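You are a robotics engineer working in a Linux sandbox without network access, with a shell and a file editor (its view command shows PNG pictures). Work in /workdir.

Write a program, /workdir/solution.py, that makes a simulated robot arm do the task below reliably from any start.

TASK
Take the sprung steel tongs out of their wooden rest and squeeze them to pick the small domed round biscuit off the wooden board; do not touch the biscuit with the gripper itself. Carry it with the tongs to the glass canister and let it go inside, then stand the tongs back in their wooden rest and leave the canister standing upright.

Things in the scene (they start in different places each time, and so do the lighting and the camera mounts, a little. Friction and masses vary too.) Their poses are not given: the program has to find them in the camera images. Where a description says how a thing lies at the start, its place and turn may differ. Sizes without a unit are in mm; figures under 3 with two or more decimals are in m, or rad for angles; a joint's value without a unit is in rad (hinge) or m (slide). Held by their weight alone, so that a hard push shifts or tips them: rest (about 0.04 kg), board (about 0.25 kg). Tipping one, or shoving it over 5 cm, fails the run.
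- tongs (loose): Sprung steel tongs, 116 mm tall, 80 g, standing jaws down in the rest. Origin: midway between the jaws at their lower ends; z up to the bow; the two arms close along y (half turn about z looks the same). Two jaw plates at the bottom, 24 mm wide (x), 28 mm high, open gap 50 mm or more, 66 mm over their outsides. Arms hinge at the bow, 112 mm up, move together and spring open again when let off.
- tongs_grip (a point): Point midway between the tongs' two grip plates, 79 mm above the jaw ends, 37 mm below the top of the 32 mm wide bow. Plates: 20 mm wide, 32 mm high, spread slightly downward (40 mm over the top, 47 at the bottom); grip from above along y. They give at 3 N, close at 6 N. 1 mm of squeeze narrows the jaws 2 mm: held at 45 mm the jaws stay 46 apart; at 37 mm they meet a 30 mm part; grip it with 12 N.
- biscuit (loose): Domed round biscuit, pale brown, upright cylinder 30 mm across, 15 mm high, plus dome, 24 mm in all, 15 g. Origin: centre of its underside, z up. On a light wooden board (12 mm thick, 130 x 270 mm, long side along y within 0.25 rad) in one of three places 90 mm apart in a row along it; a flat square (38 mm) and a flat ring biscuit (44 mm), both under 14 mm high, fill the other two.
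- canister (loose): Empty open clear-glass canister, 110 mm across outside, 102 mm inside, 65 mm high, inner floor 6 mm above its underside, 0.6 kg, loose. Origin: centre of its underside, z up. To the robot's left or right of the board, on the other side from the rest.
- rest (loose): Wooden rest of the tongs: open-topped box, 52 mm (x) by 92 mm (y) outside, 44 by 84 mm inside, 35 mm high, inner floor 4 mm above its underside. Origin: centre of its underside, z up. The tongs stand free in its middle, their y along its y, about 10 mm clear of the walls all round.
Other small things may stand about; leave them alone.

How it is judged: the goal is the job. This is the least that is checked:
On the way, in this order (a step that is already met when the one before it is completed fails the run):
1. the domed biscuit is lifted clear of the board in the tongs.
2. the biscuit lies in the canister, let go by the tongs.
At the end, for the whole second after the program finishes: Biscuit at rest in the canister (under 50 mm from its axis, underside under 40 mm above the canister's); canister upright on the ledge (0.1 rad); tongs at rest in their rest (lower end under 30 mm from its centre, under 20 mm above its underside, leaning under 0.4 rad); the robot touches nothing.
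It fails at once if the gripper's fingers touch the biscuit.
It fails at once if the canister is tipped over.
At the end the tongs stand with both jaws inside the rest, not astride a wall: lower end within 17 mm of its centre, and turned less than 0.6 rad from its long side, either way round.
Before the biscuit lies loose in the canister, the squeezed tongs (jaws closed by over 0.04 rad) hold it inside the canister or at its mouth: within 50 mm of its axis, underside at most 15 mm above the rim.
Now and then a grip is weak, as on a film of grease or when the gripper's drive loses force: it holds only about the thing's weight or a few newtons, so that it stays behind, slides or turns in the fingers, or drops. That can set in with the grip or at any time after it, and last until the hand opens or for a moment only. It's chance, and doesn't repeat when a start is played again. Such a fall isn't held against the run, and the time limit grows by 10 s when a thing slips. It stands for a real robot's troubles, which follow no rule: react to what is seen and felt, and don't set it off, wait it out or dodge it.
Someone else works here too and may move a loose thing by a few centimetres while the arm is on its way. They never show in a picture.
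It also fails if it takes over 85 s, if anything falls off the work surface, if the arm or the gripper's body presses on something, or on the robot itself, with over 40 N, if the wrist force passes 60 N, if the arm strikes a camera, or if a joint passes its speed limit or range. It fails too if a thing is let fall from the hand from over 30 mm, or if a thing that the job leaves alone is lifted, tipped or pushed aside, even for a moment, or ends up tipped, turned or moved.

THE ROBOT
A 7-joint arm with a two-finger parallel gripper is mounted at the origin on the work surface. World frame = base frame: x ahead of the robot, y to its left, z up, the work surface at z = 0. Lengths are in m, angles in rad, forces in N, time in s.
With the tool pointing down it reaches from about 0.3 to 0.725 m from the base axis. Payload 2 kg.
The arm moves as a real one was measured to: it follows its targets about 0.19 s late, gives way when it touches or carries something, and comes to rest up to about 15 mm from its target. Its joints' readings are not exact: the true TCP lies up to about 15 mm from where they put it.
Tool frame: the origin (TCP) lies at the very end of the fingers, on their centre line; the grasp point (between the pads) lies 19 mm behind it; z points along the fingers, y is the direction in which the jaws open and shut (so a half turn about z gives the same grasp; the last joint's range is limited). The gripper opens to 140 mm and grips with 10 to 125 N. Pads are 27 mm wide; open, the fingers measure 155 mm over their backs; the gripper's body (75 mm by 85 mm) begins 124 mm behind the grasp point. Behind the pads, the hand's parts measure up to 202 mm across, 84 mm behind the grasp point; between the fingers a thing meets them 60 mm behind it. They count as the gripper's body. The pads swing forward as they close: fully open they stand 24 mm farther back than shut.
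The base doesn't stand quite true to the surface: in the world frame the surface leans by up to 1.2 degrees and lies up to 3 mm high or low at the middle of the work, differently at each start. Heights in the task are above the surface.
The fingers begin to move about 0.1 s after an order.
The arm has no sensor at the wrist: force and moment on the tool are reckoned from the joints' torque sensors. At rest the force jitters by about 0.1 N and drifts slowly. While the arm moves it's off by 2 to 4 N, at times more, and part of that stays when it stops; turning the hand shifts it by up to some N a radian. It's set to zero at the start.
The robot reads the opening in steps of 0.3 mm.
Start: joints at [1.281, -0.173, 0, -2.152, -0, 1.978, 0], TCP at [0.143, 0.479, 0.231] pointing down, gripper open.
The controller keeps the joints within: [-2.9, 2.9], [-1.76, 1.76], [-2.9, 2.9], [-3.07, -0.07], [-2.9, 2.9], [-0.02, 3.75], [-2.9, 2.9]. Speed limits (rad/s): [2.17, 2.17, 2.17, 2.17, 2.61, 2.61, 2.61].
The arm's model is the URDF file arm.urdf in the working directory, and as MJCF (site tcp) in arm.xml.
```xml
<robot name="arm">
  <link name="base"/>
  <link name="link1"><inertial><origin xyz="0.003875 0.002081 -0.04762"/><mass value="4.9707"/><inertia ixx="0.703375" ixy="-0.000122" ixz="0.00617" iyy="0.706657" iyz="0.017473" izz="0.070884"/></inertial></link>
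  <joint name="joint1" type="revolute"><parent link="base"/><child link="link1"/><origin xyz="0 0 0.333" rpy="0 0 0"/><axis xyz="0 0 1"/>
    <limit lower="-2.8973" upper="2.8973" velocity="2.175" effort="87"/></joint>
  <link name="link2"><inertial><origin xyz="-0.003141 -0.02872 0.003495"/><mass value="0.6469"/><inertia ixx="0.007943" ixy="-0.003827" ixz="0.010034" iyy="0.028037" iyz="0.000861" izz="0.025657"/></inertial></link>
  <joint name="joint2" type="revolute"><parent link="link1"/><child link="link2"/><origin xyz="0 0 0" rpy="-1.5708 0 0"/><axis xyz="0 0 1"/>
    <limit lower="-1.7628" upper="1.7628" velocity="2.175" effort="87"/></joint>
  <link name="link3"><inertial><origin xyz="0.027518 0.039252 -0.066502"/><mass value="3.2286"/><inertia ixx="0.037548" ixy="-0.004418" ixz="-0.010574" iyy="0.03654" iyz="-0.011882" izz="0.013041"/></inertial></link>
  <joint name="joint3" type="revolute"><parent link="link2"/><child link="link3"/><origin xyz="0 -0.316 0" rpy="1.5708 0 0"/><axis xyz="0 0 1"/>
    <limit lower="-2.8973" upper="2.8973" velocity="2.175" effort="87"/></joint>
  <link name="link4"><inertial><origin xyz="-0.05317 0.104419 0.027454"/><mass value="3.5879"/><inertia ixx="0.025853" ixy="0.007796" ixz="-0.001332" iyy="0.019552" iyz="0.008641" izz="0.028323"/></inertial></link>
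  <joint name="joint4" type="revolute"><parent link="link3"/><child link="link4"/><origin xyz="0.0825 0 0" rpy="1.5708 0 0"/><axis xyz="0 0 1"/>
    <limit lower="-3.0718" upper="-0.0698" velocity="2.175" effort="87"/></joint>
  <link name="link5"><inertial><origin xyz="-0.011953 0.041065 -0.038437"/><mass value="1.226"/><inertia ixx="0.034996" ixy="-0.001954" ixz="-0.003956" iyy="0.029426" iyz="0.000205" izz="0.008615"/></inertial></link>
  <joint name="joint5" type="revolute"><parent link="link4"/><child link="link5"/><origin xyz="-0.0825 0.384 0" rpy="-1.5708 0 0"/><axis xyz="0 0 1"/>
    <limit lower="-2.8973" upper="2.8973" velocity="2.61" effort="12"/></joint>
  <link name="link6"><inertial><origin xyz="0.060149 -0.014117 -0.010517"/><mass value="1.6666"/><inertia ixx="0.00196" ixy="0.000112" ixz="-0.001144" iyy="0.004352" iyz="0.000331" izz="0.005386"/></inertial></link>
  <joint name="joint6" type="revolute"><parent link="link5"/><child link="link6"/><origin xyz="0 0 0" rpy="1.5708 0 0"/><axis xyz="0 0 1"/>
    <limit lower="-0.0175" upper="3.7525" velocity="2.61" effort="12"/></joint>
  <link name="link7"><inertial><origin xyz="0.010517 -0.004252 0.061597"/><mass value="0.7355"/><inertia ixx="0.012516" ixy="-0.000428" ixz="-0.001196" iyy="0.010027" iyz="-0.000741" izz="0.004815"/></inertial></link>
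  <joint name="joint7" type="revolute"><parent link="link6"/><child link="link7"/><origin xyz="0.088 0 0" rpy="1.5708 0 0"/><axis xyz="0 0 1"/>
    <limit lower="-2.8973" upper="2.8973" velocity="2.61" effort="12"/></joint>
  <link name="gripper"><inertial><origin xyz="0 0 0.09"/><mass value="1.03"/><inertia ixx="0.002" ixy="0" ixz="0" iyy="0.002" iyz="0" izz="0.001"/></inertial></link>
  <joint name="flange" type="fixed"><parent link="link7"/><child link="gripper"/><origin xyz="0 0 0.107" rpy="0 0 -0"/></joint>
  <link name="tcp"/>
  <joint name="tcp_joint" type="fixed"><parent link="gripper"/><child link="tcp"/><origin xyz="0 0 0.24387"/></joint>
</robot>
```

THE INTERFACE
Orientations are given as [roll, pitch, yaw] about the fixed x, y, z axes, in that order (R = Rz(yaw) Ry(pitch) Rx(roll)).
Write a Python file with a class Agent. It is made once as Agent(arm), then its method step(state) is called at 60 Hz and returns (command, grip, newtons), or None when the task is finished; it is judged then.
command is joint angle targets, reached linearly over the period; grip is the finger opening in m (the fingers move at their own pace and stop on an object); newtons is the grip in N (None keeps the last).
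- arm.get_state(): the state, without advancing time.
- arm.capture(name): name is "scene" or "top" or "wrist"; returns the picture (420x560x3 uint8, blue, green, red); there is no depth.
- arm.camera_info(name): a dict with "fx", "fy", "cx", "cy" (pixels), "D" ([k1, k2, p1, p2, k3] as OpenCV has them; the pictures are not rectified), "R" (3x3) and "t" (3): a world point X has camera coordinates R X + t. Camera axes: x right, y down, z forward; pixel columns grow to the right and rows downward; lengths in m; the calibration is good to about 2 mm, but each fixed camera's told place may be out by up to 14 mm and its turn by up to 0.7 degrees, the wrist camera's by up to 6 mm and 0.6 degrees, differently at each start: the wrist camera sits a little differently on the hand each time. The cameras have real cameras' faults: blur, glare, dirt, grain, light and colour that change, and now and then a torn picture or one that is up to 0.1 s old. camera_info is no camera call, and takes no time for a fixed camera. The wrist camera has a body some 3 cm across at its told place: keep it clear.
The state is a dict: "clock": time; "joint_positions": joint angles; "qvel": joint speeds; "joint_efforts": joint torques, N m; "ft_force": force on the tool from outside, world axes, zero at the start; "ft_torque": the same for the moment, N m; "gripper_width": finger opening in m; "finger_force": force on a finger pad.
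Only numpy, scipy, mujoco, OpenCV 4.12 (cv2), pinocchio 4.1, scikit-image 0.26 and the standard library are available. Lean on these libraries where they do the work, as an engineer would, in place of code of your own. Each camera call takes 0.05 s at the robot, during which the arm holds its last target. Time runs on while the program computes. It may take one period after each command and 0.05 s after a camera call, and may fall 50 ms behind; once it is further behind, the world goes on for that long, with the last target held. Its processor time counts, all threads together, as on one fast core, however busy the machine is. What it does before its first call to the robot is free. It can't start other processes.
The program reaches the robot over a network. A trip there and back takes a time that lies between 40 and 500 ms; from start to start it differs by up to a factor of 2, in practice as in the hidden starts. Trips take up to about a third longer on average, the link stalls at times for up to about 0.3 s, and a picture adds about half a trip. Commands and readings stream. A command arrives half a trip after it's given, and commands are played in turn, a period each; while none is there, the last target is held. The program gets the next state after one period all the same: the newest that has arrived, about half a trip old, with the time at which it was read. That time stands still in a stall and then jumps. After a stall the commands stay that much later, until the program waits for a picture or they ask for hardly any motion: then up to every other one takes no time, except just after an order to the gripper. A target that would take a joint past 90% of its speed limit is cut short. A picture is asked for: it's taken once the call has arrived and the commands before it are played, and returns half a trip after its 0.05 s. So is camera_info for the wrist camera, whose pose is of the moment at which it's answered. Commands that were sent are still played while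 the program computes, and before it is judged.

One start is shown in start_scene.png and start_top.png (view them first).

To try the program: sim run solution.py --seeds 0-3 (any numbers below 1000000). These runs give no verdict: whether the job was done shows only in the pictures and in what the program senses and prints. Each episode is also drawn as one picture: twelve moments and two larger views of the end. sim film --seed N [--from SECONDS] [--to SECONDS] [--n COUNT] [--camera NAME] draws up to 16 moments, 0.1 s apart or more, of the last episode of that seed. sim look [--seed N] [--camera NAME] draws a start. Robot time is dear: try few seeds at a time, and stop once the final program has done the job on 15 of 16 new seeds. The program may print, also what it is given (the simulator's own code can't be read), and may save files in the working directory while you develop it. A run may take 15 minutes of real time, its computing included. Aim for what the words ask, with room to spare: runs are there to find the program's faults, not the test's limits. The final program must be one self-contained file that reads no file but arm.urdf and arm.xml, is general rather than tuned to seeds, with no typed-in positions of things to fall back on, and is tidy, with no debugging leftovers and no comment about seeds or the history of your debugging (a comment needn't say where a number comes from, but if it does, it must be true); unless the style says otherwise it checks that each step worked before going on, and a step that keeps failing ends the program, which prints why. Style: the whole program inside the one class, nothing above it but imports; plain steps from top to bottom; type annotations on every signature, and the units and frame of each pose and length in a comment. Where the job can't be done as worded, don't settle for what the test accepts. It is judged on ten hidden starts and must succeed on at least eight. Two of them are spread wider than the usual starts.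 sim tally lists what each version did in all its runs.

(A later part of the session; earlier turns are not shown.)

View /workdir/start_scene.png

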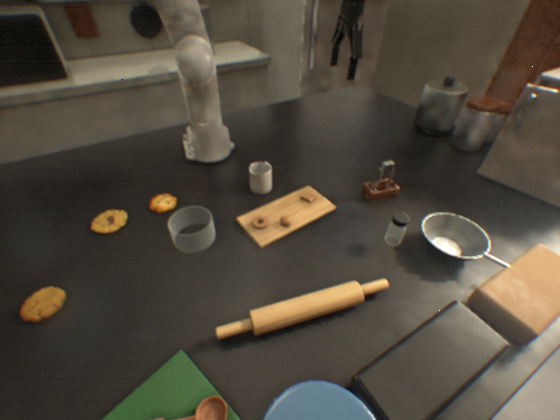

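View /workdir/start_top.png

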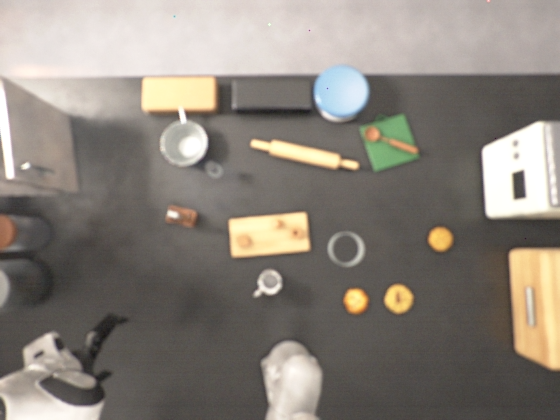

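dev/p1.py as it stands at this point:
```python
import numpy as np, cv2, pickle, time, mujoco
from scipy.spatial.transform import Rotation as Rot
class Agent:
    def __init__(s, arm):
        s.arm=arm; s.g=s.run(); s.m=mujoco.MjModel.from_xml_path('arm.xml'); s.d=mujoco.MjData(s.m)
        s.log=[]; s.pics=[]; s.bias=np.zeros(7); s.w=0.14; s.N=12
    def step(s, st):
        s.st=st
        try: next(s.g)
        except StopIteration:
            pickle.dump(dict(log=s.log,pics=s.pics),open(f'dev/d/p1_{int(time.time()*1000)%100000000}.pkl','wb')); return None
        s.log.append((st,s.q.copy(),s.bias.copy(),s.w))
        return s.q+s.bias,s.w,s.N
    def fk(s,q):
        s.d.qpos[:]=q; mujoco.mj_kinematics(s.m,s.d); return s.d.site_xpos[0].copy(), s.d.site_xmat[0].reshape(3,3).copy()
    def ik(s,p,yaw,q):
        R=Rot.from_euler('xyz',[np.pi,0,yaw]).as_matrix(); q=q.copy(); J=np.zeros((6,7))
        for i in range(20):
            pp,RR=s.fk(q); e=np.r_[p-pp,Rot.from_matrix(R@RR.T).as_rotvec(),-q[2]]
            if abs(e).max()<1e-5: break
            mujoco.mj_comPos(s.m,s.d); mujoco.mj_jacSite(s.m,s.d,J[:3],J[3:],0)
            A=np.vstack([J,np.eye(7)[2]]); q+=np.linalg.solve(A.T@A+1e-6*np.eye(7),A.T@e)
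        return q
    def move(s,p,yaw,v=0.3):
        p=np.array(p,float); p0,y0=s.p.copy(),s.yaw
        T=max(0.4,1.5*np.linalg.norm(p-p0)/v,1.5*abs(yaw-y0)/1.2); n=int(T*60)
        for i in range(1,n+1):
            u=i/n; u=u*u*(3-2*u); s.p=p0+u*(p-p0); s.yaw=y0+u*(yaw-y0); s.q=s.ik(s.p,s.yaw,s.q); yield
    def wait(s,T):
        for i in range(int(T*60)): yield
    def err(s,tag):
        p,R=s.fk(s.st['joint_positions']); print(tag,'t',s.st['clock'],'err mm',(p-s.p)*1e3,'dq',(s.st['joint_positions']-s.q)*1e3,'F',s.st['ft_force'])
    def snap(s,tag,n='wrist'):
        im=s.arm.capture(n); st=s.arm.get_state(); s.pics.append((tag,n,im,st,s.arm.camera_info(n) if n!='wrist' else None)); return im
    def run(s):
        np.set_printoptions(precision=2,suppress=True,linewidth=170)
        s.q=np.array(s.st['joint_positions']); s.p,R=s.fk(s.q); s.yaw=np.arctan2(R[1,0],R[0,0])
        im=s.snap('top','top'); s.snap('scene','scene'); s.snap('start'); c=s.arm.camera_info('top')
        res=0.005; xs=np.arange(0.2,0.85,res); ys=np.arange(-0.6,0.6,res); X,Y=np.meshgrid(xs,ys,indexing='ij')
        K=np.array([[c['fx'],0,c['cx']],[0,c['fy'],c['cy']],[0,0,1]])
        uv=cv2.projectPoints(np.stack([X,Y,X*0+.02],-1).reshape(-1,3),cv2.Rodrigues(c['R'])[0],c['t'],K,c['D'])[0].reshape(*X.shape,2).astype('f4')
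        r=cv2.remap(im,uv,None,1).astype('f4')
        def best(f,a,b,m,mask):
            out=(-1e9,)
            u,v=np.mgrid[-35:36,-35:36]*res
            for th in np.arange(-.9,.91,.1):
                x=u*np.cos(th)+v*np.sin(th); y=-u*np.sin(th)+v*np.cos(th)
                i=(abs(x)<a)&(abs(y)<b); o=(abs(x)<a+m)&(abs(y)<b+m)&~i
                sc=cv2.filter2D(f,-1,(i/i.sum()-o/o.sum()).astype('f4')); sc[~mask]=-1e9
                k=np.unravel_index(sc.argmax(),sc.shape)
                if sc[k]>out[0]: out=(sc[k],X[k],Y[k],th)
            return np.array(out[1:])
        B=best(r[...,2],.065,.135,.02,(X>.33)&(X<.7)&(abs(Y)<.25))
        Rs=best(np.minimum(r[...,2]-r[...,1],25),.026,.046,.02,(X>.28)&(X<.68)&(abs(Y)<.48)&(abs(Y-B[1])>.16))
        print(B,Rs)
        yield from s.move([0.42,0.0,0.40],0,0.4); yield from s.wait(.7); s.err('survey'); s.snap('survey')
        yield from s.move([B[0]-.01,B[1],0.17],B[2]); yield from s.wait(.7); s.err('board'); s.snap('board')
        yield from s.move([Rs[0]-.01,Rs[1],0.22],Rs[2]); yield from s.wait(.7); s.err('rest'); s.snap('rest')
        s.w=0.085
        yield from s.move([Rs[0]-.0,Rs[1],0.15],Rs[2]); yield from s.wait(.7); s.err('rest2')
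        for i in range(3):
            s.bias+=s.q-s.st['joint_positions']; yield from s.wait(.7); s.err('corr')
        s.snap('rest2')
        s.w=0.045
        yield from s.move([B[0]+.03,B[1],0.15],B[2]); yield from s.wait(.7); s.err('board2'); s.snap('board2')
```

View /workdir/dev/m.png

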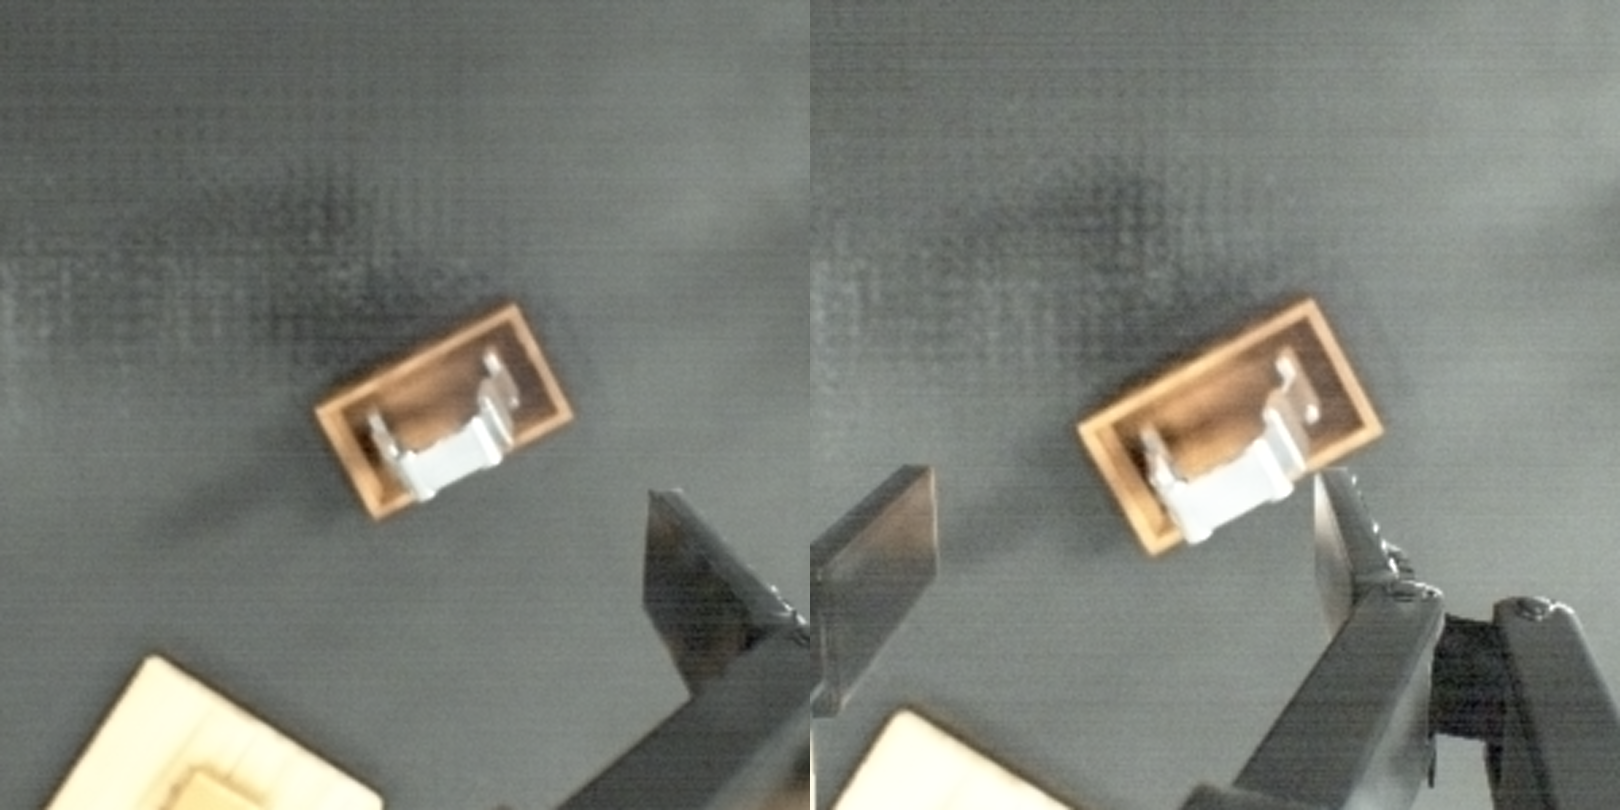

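```bash
cd /workdir; cat > dev/feat.py <<'E'
import pickle,glob,cv2,numpy as np
rows=[]
def n(a):
    lo,hi=np.percentile(a,[1,99]); return cv2.cvtColor(np.clip((a-lo)/(hi-lo)*255,0,255).astype('u1'),cv2.COLOR_GRAY2BGR)
for f in sorted(glob.glob('dev/d/p1*')):
    D={p[0]:p[2] for p in pickle.load(open(f,'rb'))['pics']}
    im=D['board'][130:310,90:400]; B,G,R=cv2.GaussianBlur(im.astype('f4'),(0,0),.8).transpose(2,0,1)
    rows.append(np.hstack([im,n(R-B),n(np.log((R+5)/(G+5))),n(R-G-.5*(G-B)),n((R-G)/(np.abs(R-B)+20))]))
    im=D['survey'][20:200,250:560] if 'p1_20256730' not in f else D['survey'][60:240,0:310]; B,G,R=cv2.GaussianBlur(im.astype('f4'),(0,0),.8).transpose(2,0,1)
    rows.append(np.hstack([im,n(R-B),n(np.log((R+5)/(G+5))),n(R-G-.5*(G-B)),n((R-G)/(np.abs(R-B)+20))]))
cv2.imwrite('dev/m.png',np.vstack(rows))
E
python dev/feat.py
```

View /workdir/dev/m.png

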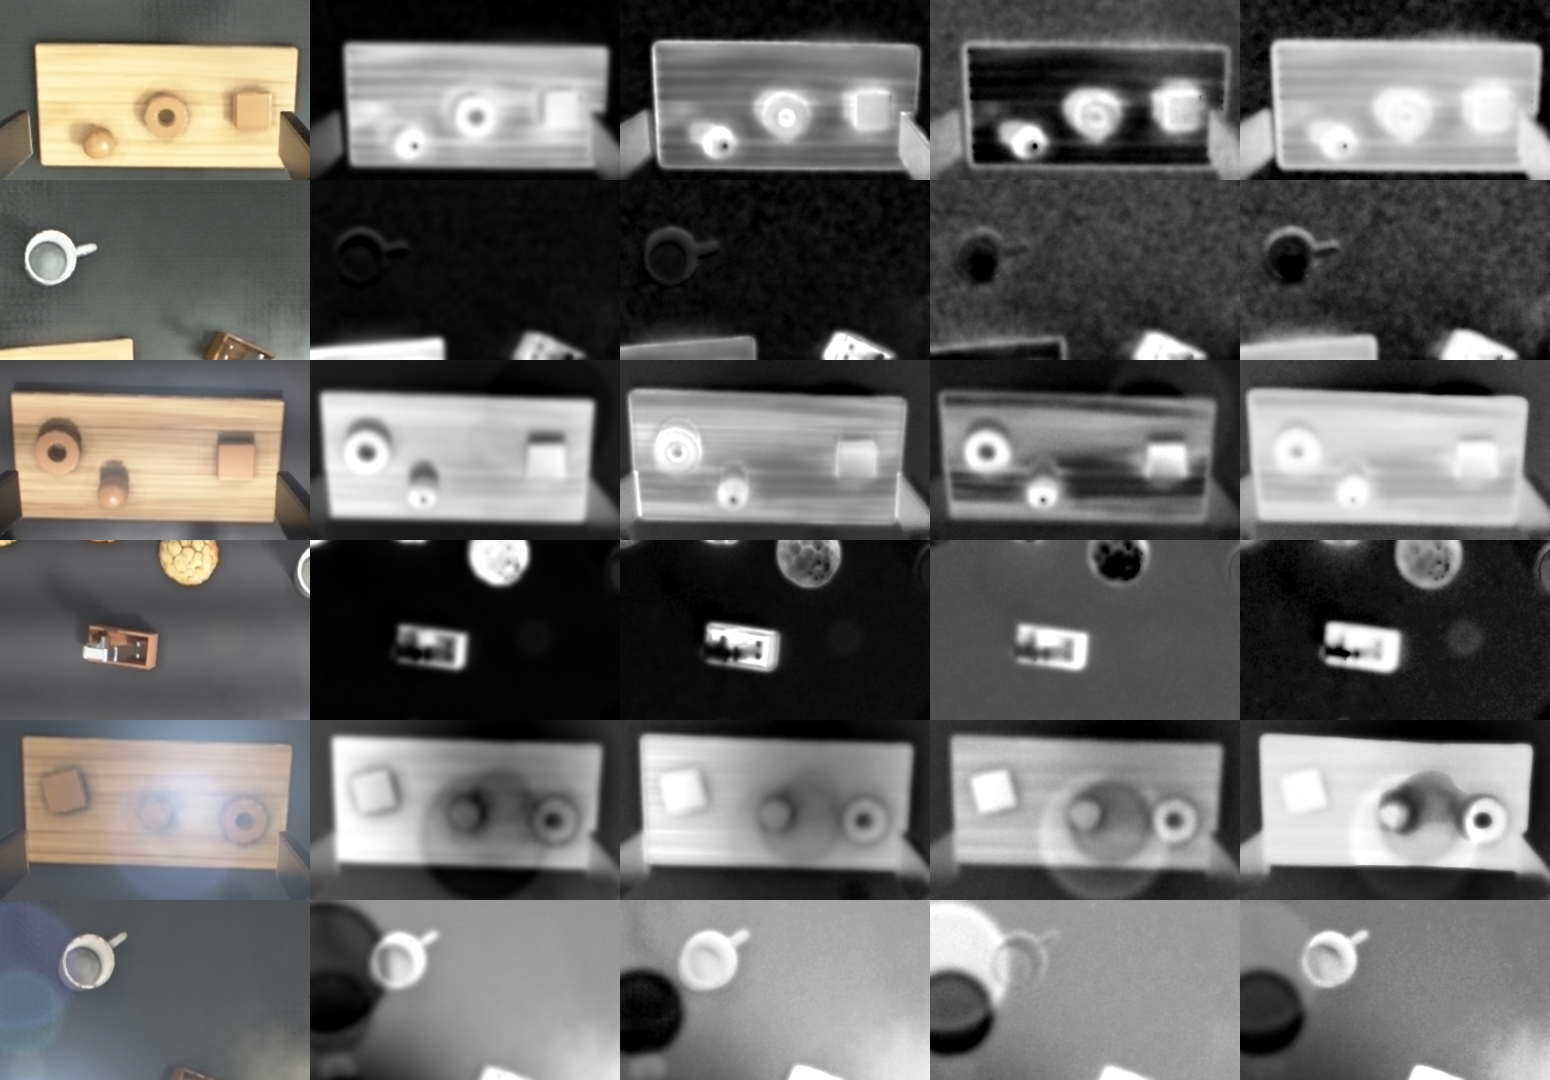

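```bash
cd /workdir; cat > dev/p2.py <<'E'
import pickle,time,numpy as np
class Agent:
    def __init__(s, arm): s.arm=arm
    def step(s, st):
        a=s.arm
        pics=[(n,n,a.capture(n),st,a.camera_info(n)) for n in ('top','scene')]
        k=int(time.time()*1000)%100000000; print(k)
        pickle.dump(dict(pics=pics),open(f'dev/d/p2_{k}.pkl','wb'))
E
sim run dev/p2.py --seeds 5,6,9,13,14,18,19,22,27 | grep -v -e peaks -e drawn -e printed
```

```text
seed 5: ran (2.16 s)
    20514436
seed 6: ran (1.82 s)
    20514321
seed 9: ran (1.88 s)
    20512937
seed 13: ran (1.92 s)
    20514382
seed 14: ran (1.77 s)
    20517133
seed 18: ran (1.91 s)
    20518770
seed 19: ran (1.87 s)
    20518805
seed 22: ran (2.04 s)
    20519008
seed 27: ran (1.78 s)
    20520789
9 run
```

```bash
cd /workdir; cat > dev/vis.py <<'E'
import cv2,numpy as np,pickle,glob,time,mujoco
from scipy.optimize import least_squares
from scipy import ndimage
cv2.setNumThreads(1)
m=mujoco.MjModel.from_xml_path('arm.xml'); d=mujoco.MjData(m)
def fk(q):
    d.qpos[:]=q; mujoco.mj_kinematics(m,d); T=np.eye(4); T[:3,:3]=d.site_xmat[0].reshape(3,3); T[:3,3]=d.site_xpos[0]; return T
_p=pickle.load(open(sorted(glob.glob('dev/p0_*.pkl'))[0],'rb')); WI=_p['wrist'][0]
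def ext(c):
    T=np.eye(4); T[:3,:3]=c['R']; T[:3,3]=c['t']; return T
MOUNT=ext(WI)@fk([1.281,-0.1738,0,-2.1524,0,1.9783,0])
def view(p):
    tag,n,im,st,c=p[:5]
    if n=='wrist': c=WI; E=MOUNT@np.linalg.inv(fk(st['joint_positions']))
    else: E=ext(c)
    K=np.array([[c['fx'],0,c['cx']],[0,c['fy'],c['cy']],[0,0,1]])
    mx,my=cv2.initUndistortRectifyMap(K,c['D'],None,K,(560,420),cv2.CV_32FC1)
    return dict(img=cv2.remap(im.astype('f4'),mx,my,cv2.INTER_LINEAR,borderMode=cv2.BORDER_REPLICATE),P=K@E[:3],eye=np.linalg.inv(E)[:3,3],K=K,E=E)
def proj(v,X):
    h=X@v['P'][:,:3].T+v['P'][:,3]; return h[...,:2]/h[...,2:]
def flat(v,img,c,half,res):
    n=np.round(np.array(half)/res).astype(int)
    A=np.array([[0,res,c[0]-n[0]*res],[res,0,c[1]-n[1]*res],[0,0,c[2]],[0,0,1]])
    return cv2.warpPerspective(img,v['P']@A,(2*n[1]+1,2*n[0]+1),flags=cv2.INTER_LINEAR|cv2.WARP_INVERSE_MAP,borderMode=cv2.BORDER_REPLICATE)
def grid(c,half,res):
    n=np.round(np.array(half)/res).astype(int); g=np.mgrid[-n[0]:n[0]+1,-n[1]:n[1]+1]*res; return g[0]+c[0],g[1]+c[1]
def redness(img):
    B,G,R=cv2.split(img); return R-1.5*G+.5*B
def orient(f,sig=1.0):
    f=cv2.GaussianBlur(f,(0,0),sig); gx=cv2.Sobel(f,-1,0,1); gy=cv2.Sobel(f,-1,1,0)
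    if f.ndim==2: gx,gy=gx[...,None],gy[...,None]
    a,b,c=(gx*gx).sum(2),(gy*gy).sum(2),(gx*gy).sum(2); e=a+b; den=e+3*np.median(e)+1e-3
    return (a-b)/den,2*c/den
def circle(r,n=72):
    a=np.arange(n)*2*np.pi/n; N=np.c_[np.cos(a),np.sin(a)]; return r*N,N
def rectangle(a,b,n=72):
    P=[];Ns=[]
    for nx,ny,h,l in ((1,0,a,b),(0,1,b,a),(-1,0,a,b),(0,-1,b,a)):
        s=np.linspace(-.9,.9,int(n*l/(a+b)/2))*l
        P.append(np.c_[nx*h-ny*s,ny*h+nx*s]); Ns.append(np.tile([nx,ny],(len(s),1)))
    return np.vstack(P),np.vstack(Ns).astype(float)
def rot(y): return np.array([[np.cos(y),-np.sin(y)],[np.sin(y),np.cos(y)]])
def match(field,shape,yaw,res):
    P,N=shape[0]@rot(yaw).T,shape[1]@rot(yaw).T
    ij=np.round(P/res).astype(int); n=abs(ij).max(); out=0
    for f,w in zip(field,(N[:,0]**2-N[:,1]**2,2*N[:,0]*N[:,1])):
        k=np.zeros((2*n+1,2*n+1),'f4'); np.add.at(k,tuple((ij+n).T),w/len(P)); out=out+cv2.filter2D(f,-1,k,borderType=cv2.BORDER_CONSTANT)
    return out
def n8(a,lo=None,hi=None):
    lo=a.min() if lo is None else lo; hi=a.max() if hi is None else hi
    return cv2.cvtColor(np.clip((a-lo)/(hi-lo)*255,0,255).astype('u1'),cv2.COLOR_GRAY2BGR)
E
cat > dev/t1.py <<'E'
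import sys; sys.path.insert(0,'dev')
from vis import *
np.set_printoptions(precision=3,suppress=True,linewidth=200)
rows=[]; res=.004; half=(.33,.6)
X,Y=grid((.5,0),half,res); rad=np.hypot(X,Y); reach=(rad>.28)&(rad<.76)&(X>.2)
def peaks(sc,mask,n=2):
    sc=np.where(mask,sc,-1e9); o=[]
    for i in range(n):
        k=np.unravel_index(sc.argmax(),sc.shape); o.append((X[k],Y[k],sc[k])); sc[np.hypot(X-X[k],Y-Y[k])<0.07]=-1e9
    return np.array(o)
disc=cv2.getStructuringElement(cv2.MORPH_ELLIPSE,(9,9))
for f in sorted(glob.glob('dev/d/p[12]*')):
    D={p[0]:p for p in pickle.load(open(f,'rb'))['pics']}
    V=[view(D[k]) for k in ('top','scene')]; t=time.time()
    F=lambda v,z:orient(flat(v,v['img'],(.5,0,z),half,res))
    can=[np.minimum(match(F(v,.063),circle(.053),0,res),match(F(v,.003),circle(.053),0,res)+.1) for v in V]
    rest=[];board=[]
    for v in V:
        fl=F(v,.035); e=np.max([match(fl,rectangle(.026,.046),y,res) for y in np.arange(-1.5,1.6,.2)],0)
        im=flat(v,v['img'],(.5,0,.025),half,res); r=redness(im)/(im[...,2]+30); r-=np.median(r); r=np.clip(r,0,.2)
        c=cv2.blur(r,(13,13))-cv2.blur(r,(31,31)); 
        rest.append(np.clip(e,0,1)*np.sqrt(np.clip(c,0,1)/.06))
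        fl=F(v,.012); board.append(np.max([match(fl,rectangle(.065,.135),y,res) for y in np.arange(-1.2,1.21,.06)],0))
    S=[sum(cv2.dilate(x,disc) for x in s) for s in (board,rest,can)]
    print(f[-8:-4],*[np.r_[p[0],p[1,2]] for p in (peaks(s,reach) for s in S)],round(time.time()-t,2))
    rows.append(np.hstack([flat(V[1],V[1]['img'],(.5,0,0),half,res).astype('u1')]+[n8(x,0,1) for x in (*rest,*can,S[2]/2)]))
cv2.imwrite('dev/m.png',np.vstack(rows))
E
python dev/t1.py
```

View /workdir/dev/m.png

```text
4703 [0.472 0.064 1.928 0.977] [0.432 0.368 0.853 0.591] [ 0.312 -0.332  1.351  0.866] 0.6
6730 [0.608 0.116 1.918 1.034] [ 0.396 -0.192  1.297  0.644] [0.376 0.388 1.093 0.917] 0.6
6986 [0.564 0.104 1.86  0.988] [0.46  0.328 0.791 0.626] [ 0.588 -0.248  1.518  0.818] 0.6
2937 [0.54  0.1   1.794 1.   ] [ 0.616 -0.176  1.176  0.418] [0.292 0.092 0.744 0.678] 0.58
4321 [0.44  0.128 1.704 0.946] [0.44  0.356 0.882 0.531] [ 0.62  -0.192  1.421  0.721] 0.59
4382 [ 0.472 -0.096  1.933  1.018] [ 0.432 -0.336  0.935  0.701] [0.3   0.084 0.921 0.845] 0.56
4436 [ 0.488 -0.052  1.955  0.983] [ 0.38  -0.236  1.176  0.459] [0.512 0.248 1.129 1.01 ] 0.59
7133 [0.62  0.088 1.931 0.985] [ 0.532 -0.328  1.186  0.509] [0.432 0.212 0.979 0.885] 0.6
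8770 [0.5   0.088 1.942 0.997] [ 0.592 -0.232  1.422  0.507] [0.364 0.224 1.316 1.07 ] 0.61
8805 [0.524 0.108 1.946 0.977] [ 0.36  -0.26   1.373  0.795] [0.48  0.34  1.245 0.97 ] 0.6
9008 [0.544 0.012 1.815 1.162] [ 0.572 -0.208  1.509  0.826] [ 0.272 -0.108  0.993  0.919] 0.61
0789 [ 0.568 -0.024  1.925  1.077] [ 0.58  -0.316  1.467  0.928] [ 0.264 -0.096  1.071  0.919] 0.63
```

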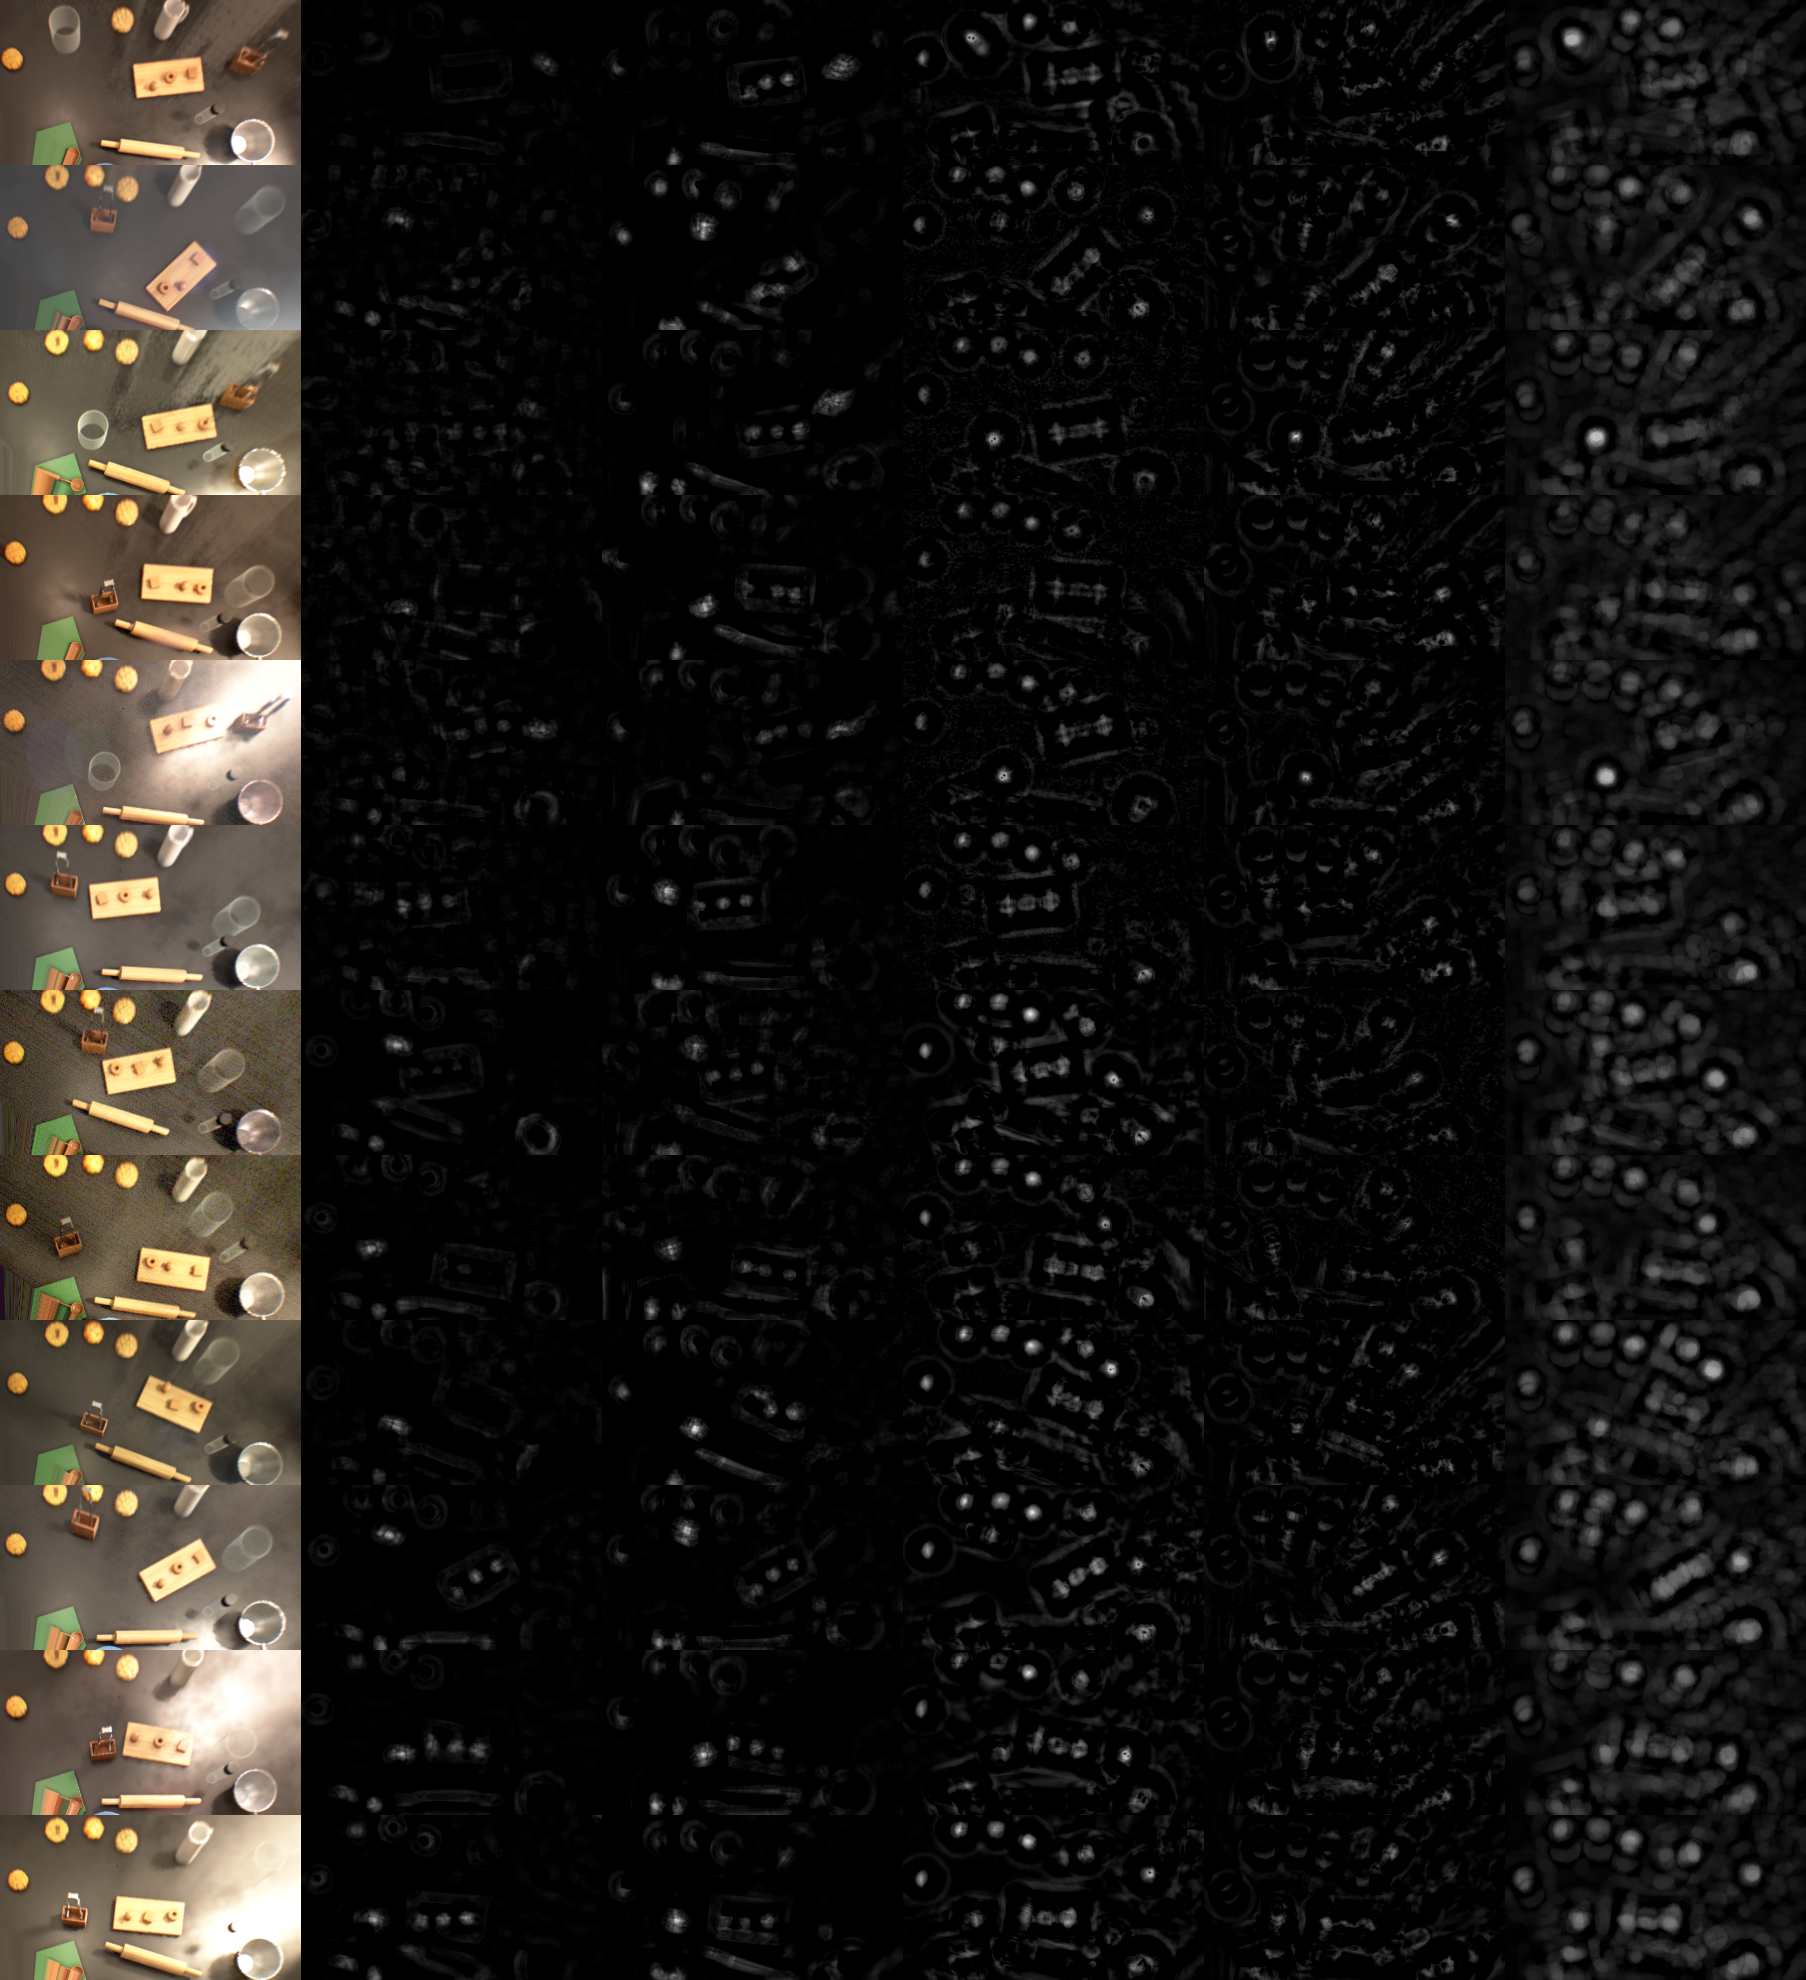

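```bash
cd /workdir; cat > dev/t1.py <<'E'
import sys; sys.path.insert(0,'dev')
from vis import *
np.set_printoptions(precision=3,suppress=True,linewidth=200)
rows=[]; res=.004; half=(.33,.6)
X,Y=grid((.5,0),half,res); rad=np.hypot(X,Y); reach=(rad>.28)&(rad<.76)&(X>.2)
def peaks(sc,mask,n=2):
    sc=np.where(mask,sc,-1e9); o=[]
    for i in range(n):
        k=np.unravel_index(sc.argmax(),sc.shape); o.append((X[k],Y[k],sc[k])); sc[np.hypot(X-X[k],Y-Y[k])<0.07]=-1e9
    return np.array(o)
disc=cv2.getStructuringElement(cv2.MORPH_ELLIPSE,(9,9))
for f in sorted(glob.glob('dev/d/p[12]*')):
    D={p[0]:p for p in pickle.load(open(f,'rb'))['pics']}
    V=[view(D[k]) for k in ('top','scene')]; t=time.time()
    F=lambda v,z:orient(flat(v,v['img'],(.5,0,z),half,res))
    can=[]
    for v in V:
        e=np.minimum(match(F(v,.063),circle(.053),0,res),match(F(v,.003),circle(.053),0,res)+.1)
        im=flat(v,v['img'],(.5,0,.03),half,res)
        bg=cv2.medianBlur(im.astype('u1'),51).astype('f4')
        dev=cv2.blur(np.abs(im-bg).max(2),(17,17))
        can.append(np.clip(e,0,1)/(1+(dev/50)**4))
    S=sum(cv2.dilate(x,disc) for x in can)
    print(f[-8:-4],peaks(S,reach,3).ravel(),round(time.time()-t,2))
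    rows.append(np.hstack([flat(V[1],V[1]['img'],(.5,0,0),half,res).astype('u1')]+[n8(x,0,1) for x in (*can,S/2)]))
E
python dev/t1.py
```

```text
4703 [ 0.312 -0.332  1.266  0.5    0.06   0.543  0.588  0.128  0.525] 0.05
6730 [0.376 0.388 1.086 0.656 0.068 0.56  0.6   0.112 0.555] 0.05
6986 [ 0.588 -0.248  1.483  0.56   0.132  0.475  0.28   0.016  0.425] 0.05
2937 [ 0.584  0.34   0.65   0.664  0.004  0.482  0.632 -0.344  0.447] 0.05
4321 [ 0.62  -0.192  1.389  0.32   0.136  0.443  0.444  0.2    0.418] 0.05
4382 [ 0.568  0.3    0.652  0.344 -0.028  0.572  0.356 -0.116  0.521] 0.05
4436 [ 0.512  0.248  1.115  0.504 -0.052  0.605  0.384 -0.228  0.532] 0.05
7133 [0.432 0.212 0.97  0.636 0.068 0.5   0.512 0.132 0.459] 0.05
8770 [0.364 0.224 1.314 0.472 0.092 0.519 0.628 0.08  0.498] 0.05
8805 [0.48  0.34  1.244 0.504 0.108 0.699 0.568 0.076 0.561] 0.05
9008 [ 0.612  0.3    0.917  0.564 -0.196  0.626  0.576  0.004  0.577] 0.05
0789 [ 0.396  0.392  0.907  0.588 -0.028  0.582  0.316  0.04   0.505] 0.05
```

```bash
cd /workdir; cat >> dev/vis.py <<'E'
def silhouette(shape,h,pose,eye):
    R=rot(pose[3]); P=shape[0]@R.T+pose[:2]; N=shape[1]@R.T
    facing=((eye[:2]-P)*N).sum(1)>0
    return np.where(facing,0,h)
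def place(shape,z,pose):
    return np.c_[shape[0]@rot(pose[3]).T+pose[:2],z+pose[2]]
def refine(v,shape,z,pose,cue,free=(0,1,2,3),reaches=(10,5,3)):
    pose=np.array(pose,float); free=list(free); img=cv2.GaussianBlur(v['img'],(0,0),.7); pz=pose[2]
    for w in reaches:
        uv=proj(v,place(shape,z,pose)); tang=shape[1]@rot(np.pi/2).T
        t=proj(v,place((shape[0]+1e-3*tang,),z,pose))-uv; o=proj(v,place((shape[0]+1e-3*shape[1],),z,pose))-uv
        t/=np.linalg.norm(t,axis=1)[:,None]; n=t@rot(np.pi/2).T; n*=np.sign((n*o).sum(1))[:,None]
        s=np.arange(-w-1,w+1.01,.25)
        prof=lambda im:sum(cv2.remap(im,(uv[:,None]+k*t[:,None]+s[None,:,None]*n[:,None]).astype('f4'),None,cv2.INTER_LINEAR,borderMode=cv2.BORDER_REPLICATE) for k in (-1.5,0,1.5))/3
        g=np.linalg.norm(ndimage.gaussian_filter1d(prof(img),2,axis=1,order=1,mode='nearest'),axis=2)*4
        r=g
        if cue is not None:
            c=np.clip(-ndimage.gaussian_filter1d(prof(cue),3,axis=1,order=1,mode='nearest'),0,None)*4; r=np.sqrt(g)*c
        pk=(g>=ndimage.maximum_filter1d(g,5,axis=1)); pk[:,:3]=pk[:,-3:]=False
        k=(r*pk).argmax(1); st=(r*pk).max(1); hit=uv+s[k,None]*n
        wt=np.clip(st/(np.percentile(st,60)+1e-9),0,1)
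        def res(x):
            p=pose.copy(); p[free]=x; return np.r_[wt*((proj(v,place(shape,z,p))-hit)*n).sum(1),(p[2]-pz)/.02]
        sol=least_squares(res,pose[free],loss='cauchy',f_scale=w/6,x_scale=np.array([1e-3,1e-3,3e-3,.02])[free],max_nfev=12); pose[free]=sol.x
    e=((proj(v,place(shape,z,pose))-hit)*n).sum(1); good=(abs(e)<1)&(wt>.2)
    return pose,good.mean(),hit,good
def search(v,shape,h,c,span,res,yaws,gate=None):
    half=np.abs(shape[0]).max()*1.2+span; X,Y=grid(c,(half,half),res)
    F=orient(flat(v,v['img'],(c[0],c[1],c[2]+h),(half,half),res))
    S=np.array([match(F,shape,y,res) for y in yaws])
    if gate is not None:
        G=flat(v,gate,(c[0],c[1],c[2]+h),(half,half),res); gx,gy=cv2.Sobel(G,-1,0,1),cv2.Sobel(G,-1,1,0)
    S[:,np.hypot(X-c[0],Y-c[1])>span]=-1
    k=np.unravel_index(S.argmax(),S.shape); return np.array([X[k[1:]],Y[k[1:]],c[2],yaws[k[0]]]),S[k]
def draw(v,hit,good,size=300,sc=3):
    c=hit.mean(0); o=c-size/sc/2; im=cv2.warpAffine(v['img'],np.array([[sc,0,-o[0]*sc],[0,sc,-o[1]*sc]]),(size,size),flags=cv2.INTER_CUBIC).clip(0,255).astype('u1')
    for h,g in zip(hit,good): cv2.circle(im,tuple(np.round((h-o)*sc).astype(int)),1,(0,255,0) if g else (0,0,255),-1)
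    return im
E
cat > dev/t2.py <<'E'
import sys; sys.path.insert(0,'dev')
from vis import *
np.set_printoptions(precision=4,suppress=True,linewidth=200)
rows=[]
G={'4703':([.472,.064],[.432,.368]),'6730':([.608,.116],[.396,-.192]),'6986':([.564,.104],[.46,.328])}
for f in sorted(glob.glob('dev/d/p1*')):
    D={p[0]:p for p in pickle.load(open(f,'rb'))['pics']}; b,r=G[f[-8:-4]]; row=[]
    for tag,sh,h,c,res in [(t,rectangle(.065,.135,120),.012,b,.003) for t in('survey','board','board2')]+[(t,rectangle(.026,.046),.035,r,.002) for t in('survey','rest','rest2')]:
        if tag[0]=='r' and f[-8:-4]!='4703': row.append(np.zeros((400,400,3),'u1')); continue
        v=view(D[tag]); t=time.time()
        p,s=search(v,sh,h,(*c,0),.05,res,np.arange(-1.3,1.3,.05))
        warm=v['img'][...,2]-v['img'][...,0]
        p2,q,hit,good=refine(v,sh,silhouette(sh,h,p,v['eye']),p,warm); print(tag,p,s,p2,q,time.time()-t)
        row.append(draw(v,hit,good,400,3 if h>.02 else 1.3))
    rows.append(np.hstack(row)[:,400:])
cv2.imwrite('dev/m.png',np.vstack(rows))
E
python dev/t2.py
```

View /workdir/dev/m.png

```text
survey [0.508 0.061 0.    0.1  ] 0.9272233 [ 0.5087  0.0637 -0.0053  0.0855] 0.9576271186440678 0.18289446830749512
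board [0.502 0.07  0.    0.1  ] 0.91475976 [ 0.5046  0.0728 -0.0036  0.098 ] 0.9322033898305084 0.1750950813293457
board2 [0.505 0.076 0.    0.1  ] 0.90175784 [ 0.5036  0.0736 -0.0036  0.0954] 0.8728813559322034 0.17639875411987305
survey [ 0.462  0.362  0.    -0.35 ] 0.764905 [ 0.4596  0.3668 -0.0074 -0.4175] 0.7638888888888888 0.10273003578186035
rest [ 0.458  0.38   0.    -0.4  ] 0.9151822 [ 0.4612  0.3771  0.0001 -0.397 ] 0.6805555555555556 0.10563445091247559
rest2 [ 0.454  0.38   0.    -0.4  ] 0.90564156 [ 0.4582  0.3787 -0.0004 -0.3955] 0.6944444444444444 0.10412931442260742
survey [0.632 0.089 0.    0.75 ] 0.8551789 [ 0.6416  0.0883 -0.0126  0.7482] 0.7627118644067796 0.17645525932312012
board [0.626 0.104 0.    0.75 ] 0.96169865 [0.624  0.1042 0.0028 0.7591] 0.6949152542372882 0.17876648902893066
board2 [0.626 0.104 0.    0.75 ] 0.8330708 [0.6233 0.1037 0.0058 0.7486] 0.7627118644067796 0.17132258415222168
survey [ 0.41  -0.228  0.    -0.2  ] 0.7795565 [ 0.4123 -0.226  -0.0076 -0.1548] 0.6666666666666666 0.09961962699890137
survey [0.585 0.08  0.    0.15 ] 0.83854467 [ 0.5885  0.0795 -0.0103  0.1408] 0.8050847457627118 0.16775822639465332
board [0.579 0.092 0.    0.15 ] 0.9591112 [0.5793 0.0932 0.0012 0.1509] 0.923728813559322 0.1703174114227295
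board2 [0.579 0.095 0.    0.15 ] 0.9484763 [0.5784 0.094  0.0013 0.1504] 0.9576271186440678 0.17232894897460938
survey [ 0.482  0.288  0.    -0.4  ] 0.5453594 [ 0.4814  0.2998  0.0064 -0.3588] 0.8888888888888888 0.10647749900817871
```

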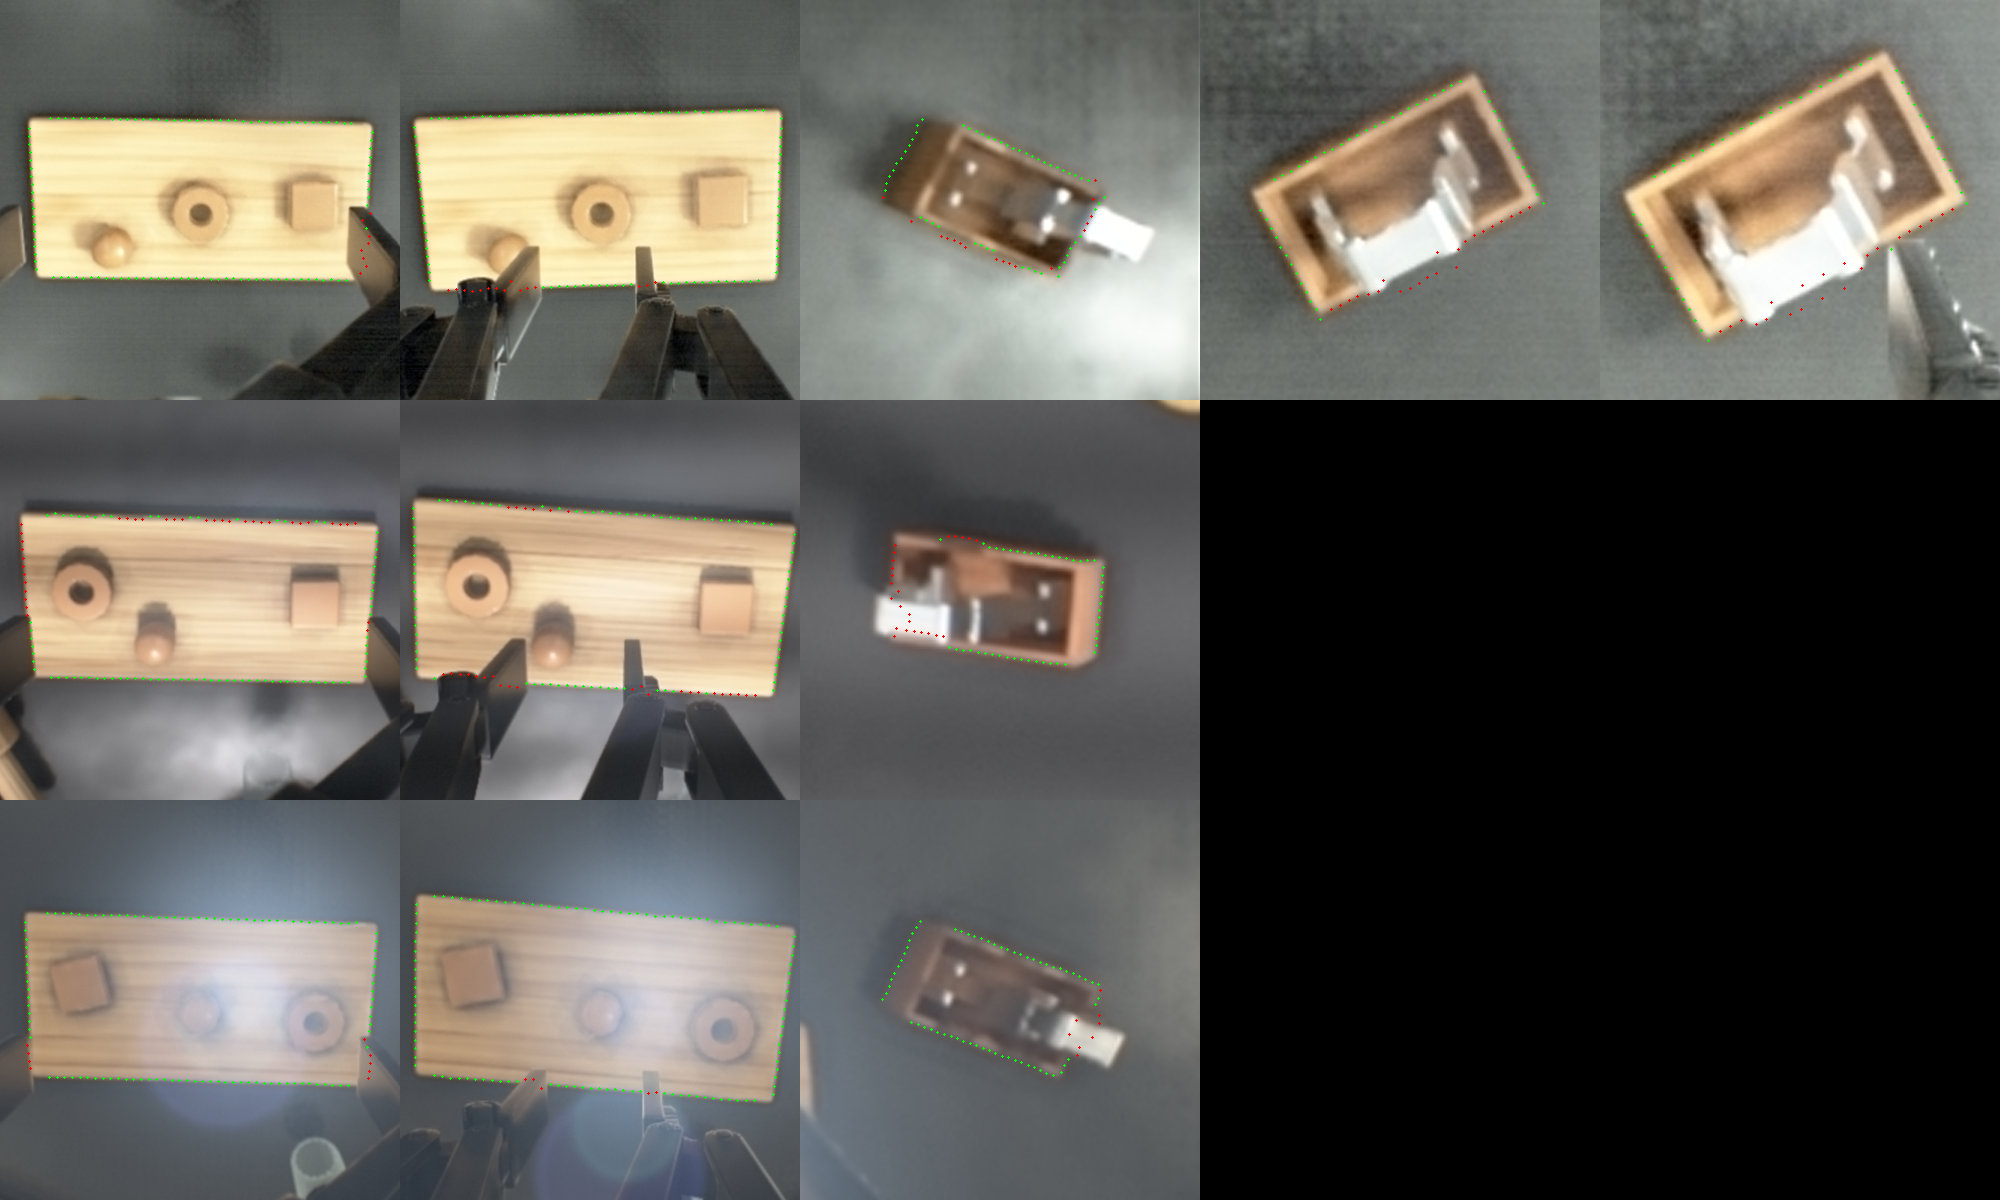

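```bash
cd /workdir; python - <<'E'
s=open('dev/p1.py').read()
s=s.replace("p1_","p3_").replace("s.arm.camera_info(n) if n!='wrist' else None","s.arm.camera_info(n)")
i=s.index("        Rs=best")
s=s[:i]+'''        print(B)
        for k,(dx,dy,z,dyaw) in enumerate([(0,0,.30,0),(0,0,.17,0),(0,0,.08,0),(0,0,.17,0),(0,-.08,.17,0),(0,0,.17,0),(0,.08,.17,0),(0,0,.17,0),(.08,0,.17,0),(0,0,.17,0),(-.06,0,.17,0),(0,0,.17,0),(0,0,.2,1.),(0,0,.2,-1.),(0,0,.17,0)]):
            yield from s.move([B[0]+.02+dx,B[1]+dy,z],B[2]+dyaw); yield from s.wait(.7); s.snap(f'v{k}')
'''
s=s.replace("s.w=0.14","s.w=0.14")
open('dev/p3.py','w').write(s)
E
sim run dev/p3.py --seeds 23,26 | grep -v drawn; ls dev/d
```

```text
seed 23: ran (30.88 s, 0.06 s of it while the program computed)
  peaks (forces smoothed over 0.04 s; joint_speed as a share of its limit): {'wrist_N': 2.58, 'joint_speed': 0.46}
  printed:
    [ 0.52  0.05 -0.  ]
seed 26: ran (34.11 s, 0.06 s of it while the program computed)
  peaks (forces smoothed over 0.04 s; joint_speed as a share of its limit): {'wrist_N': 2.59, 'joint_speed': 0.46}
  printed:
    [ 0.5   0.04 -0.1 ]
2 run
p1_20254703.pkl
p1_20256730.pkl
p1_20256986.pkl
p2_20512937.pkl
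p2_20514321.pkl
p2_20514382.pkl
p2_20514436.pkl
p2_20517133.pkl
p2_20518770.pkl
p2_20518805.pkl
p2_20519008.pkl
p2_20520789.pkl
p3_20730347.pkl
p3_20733021.pkl
```

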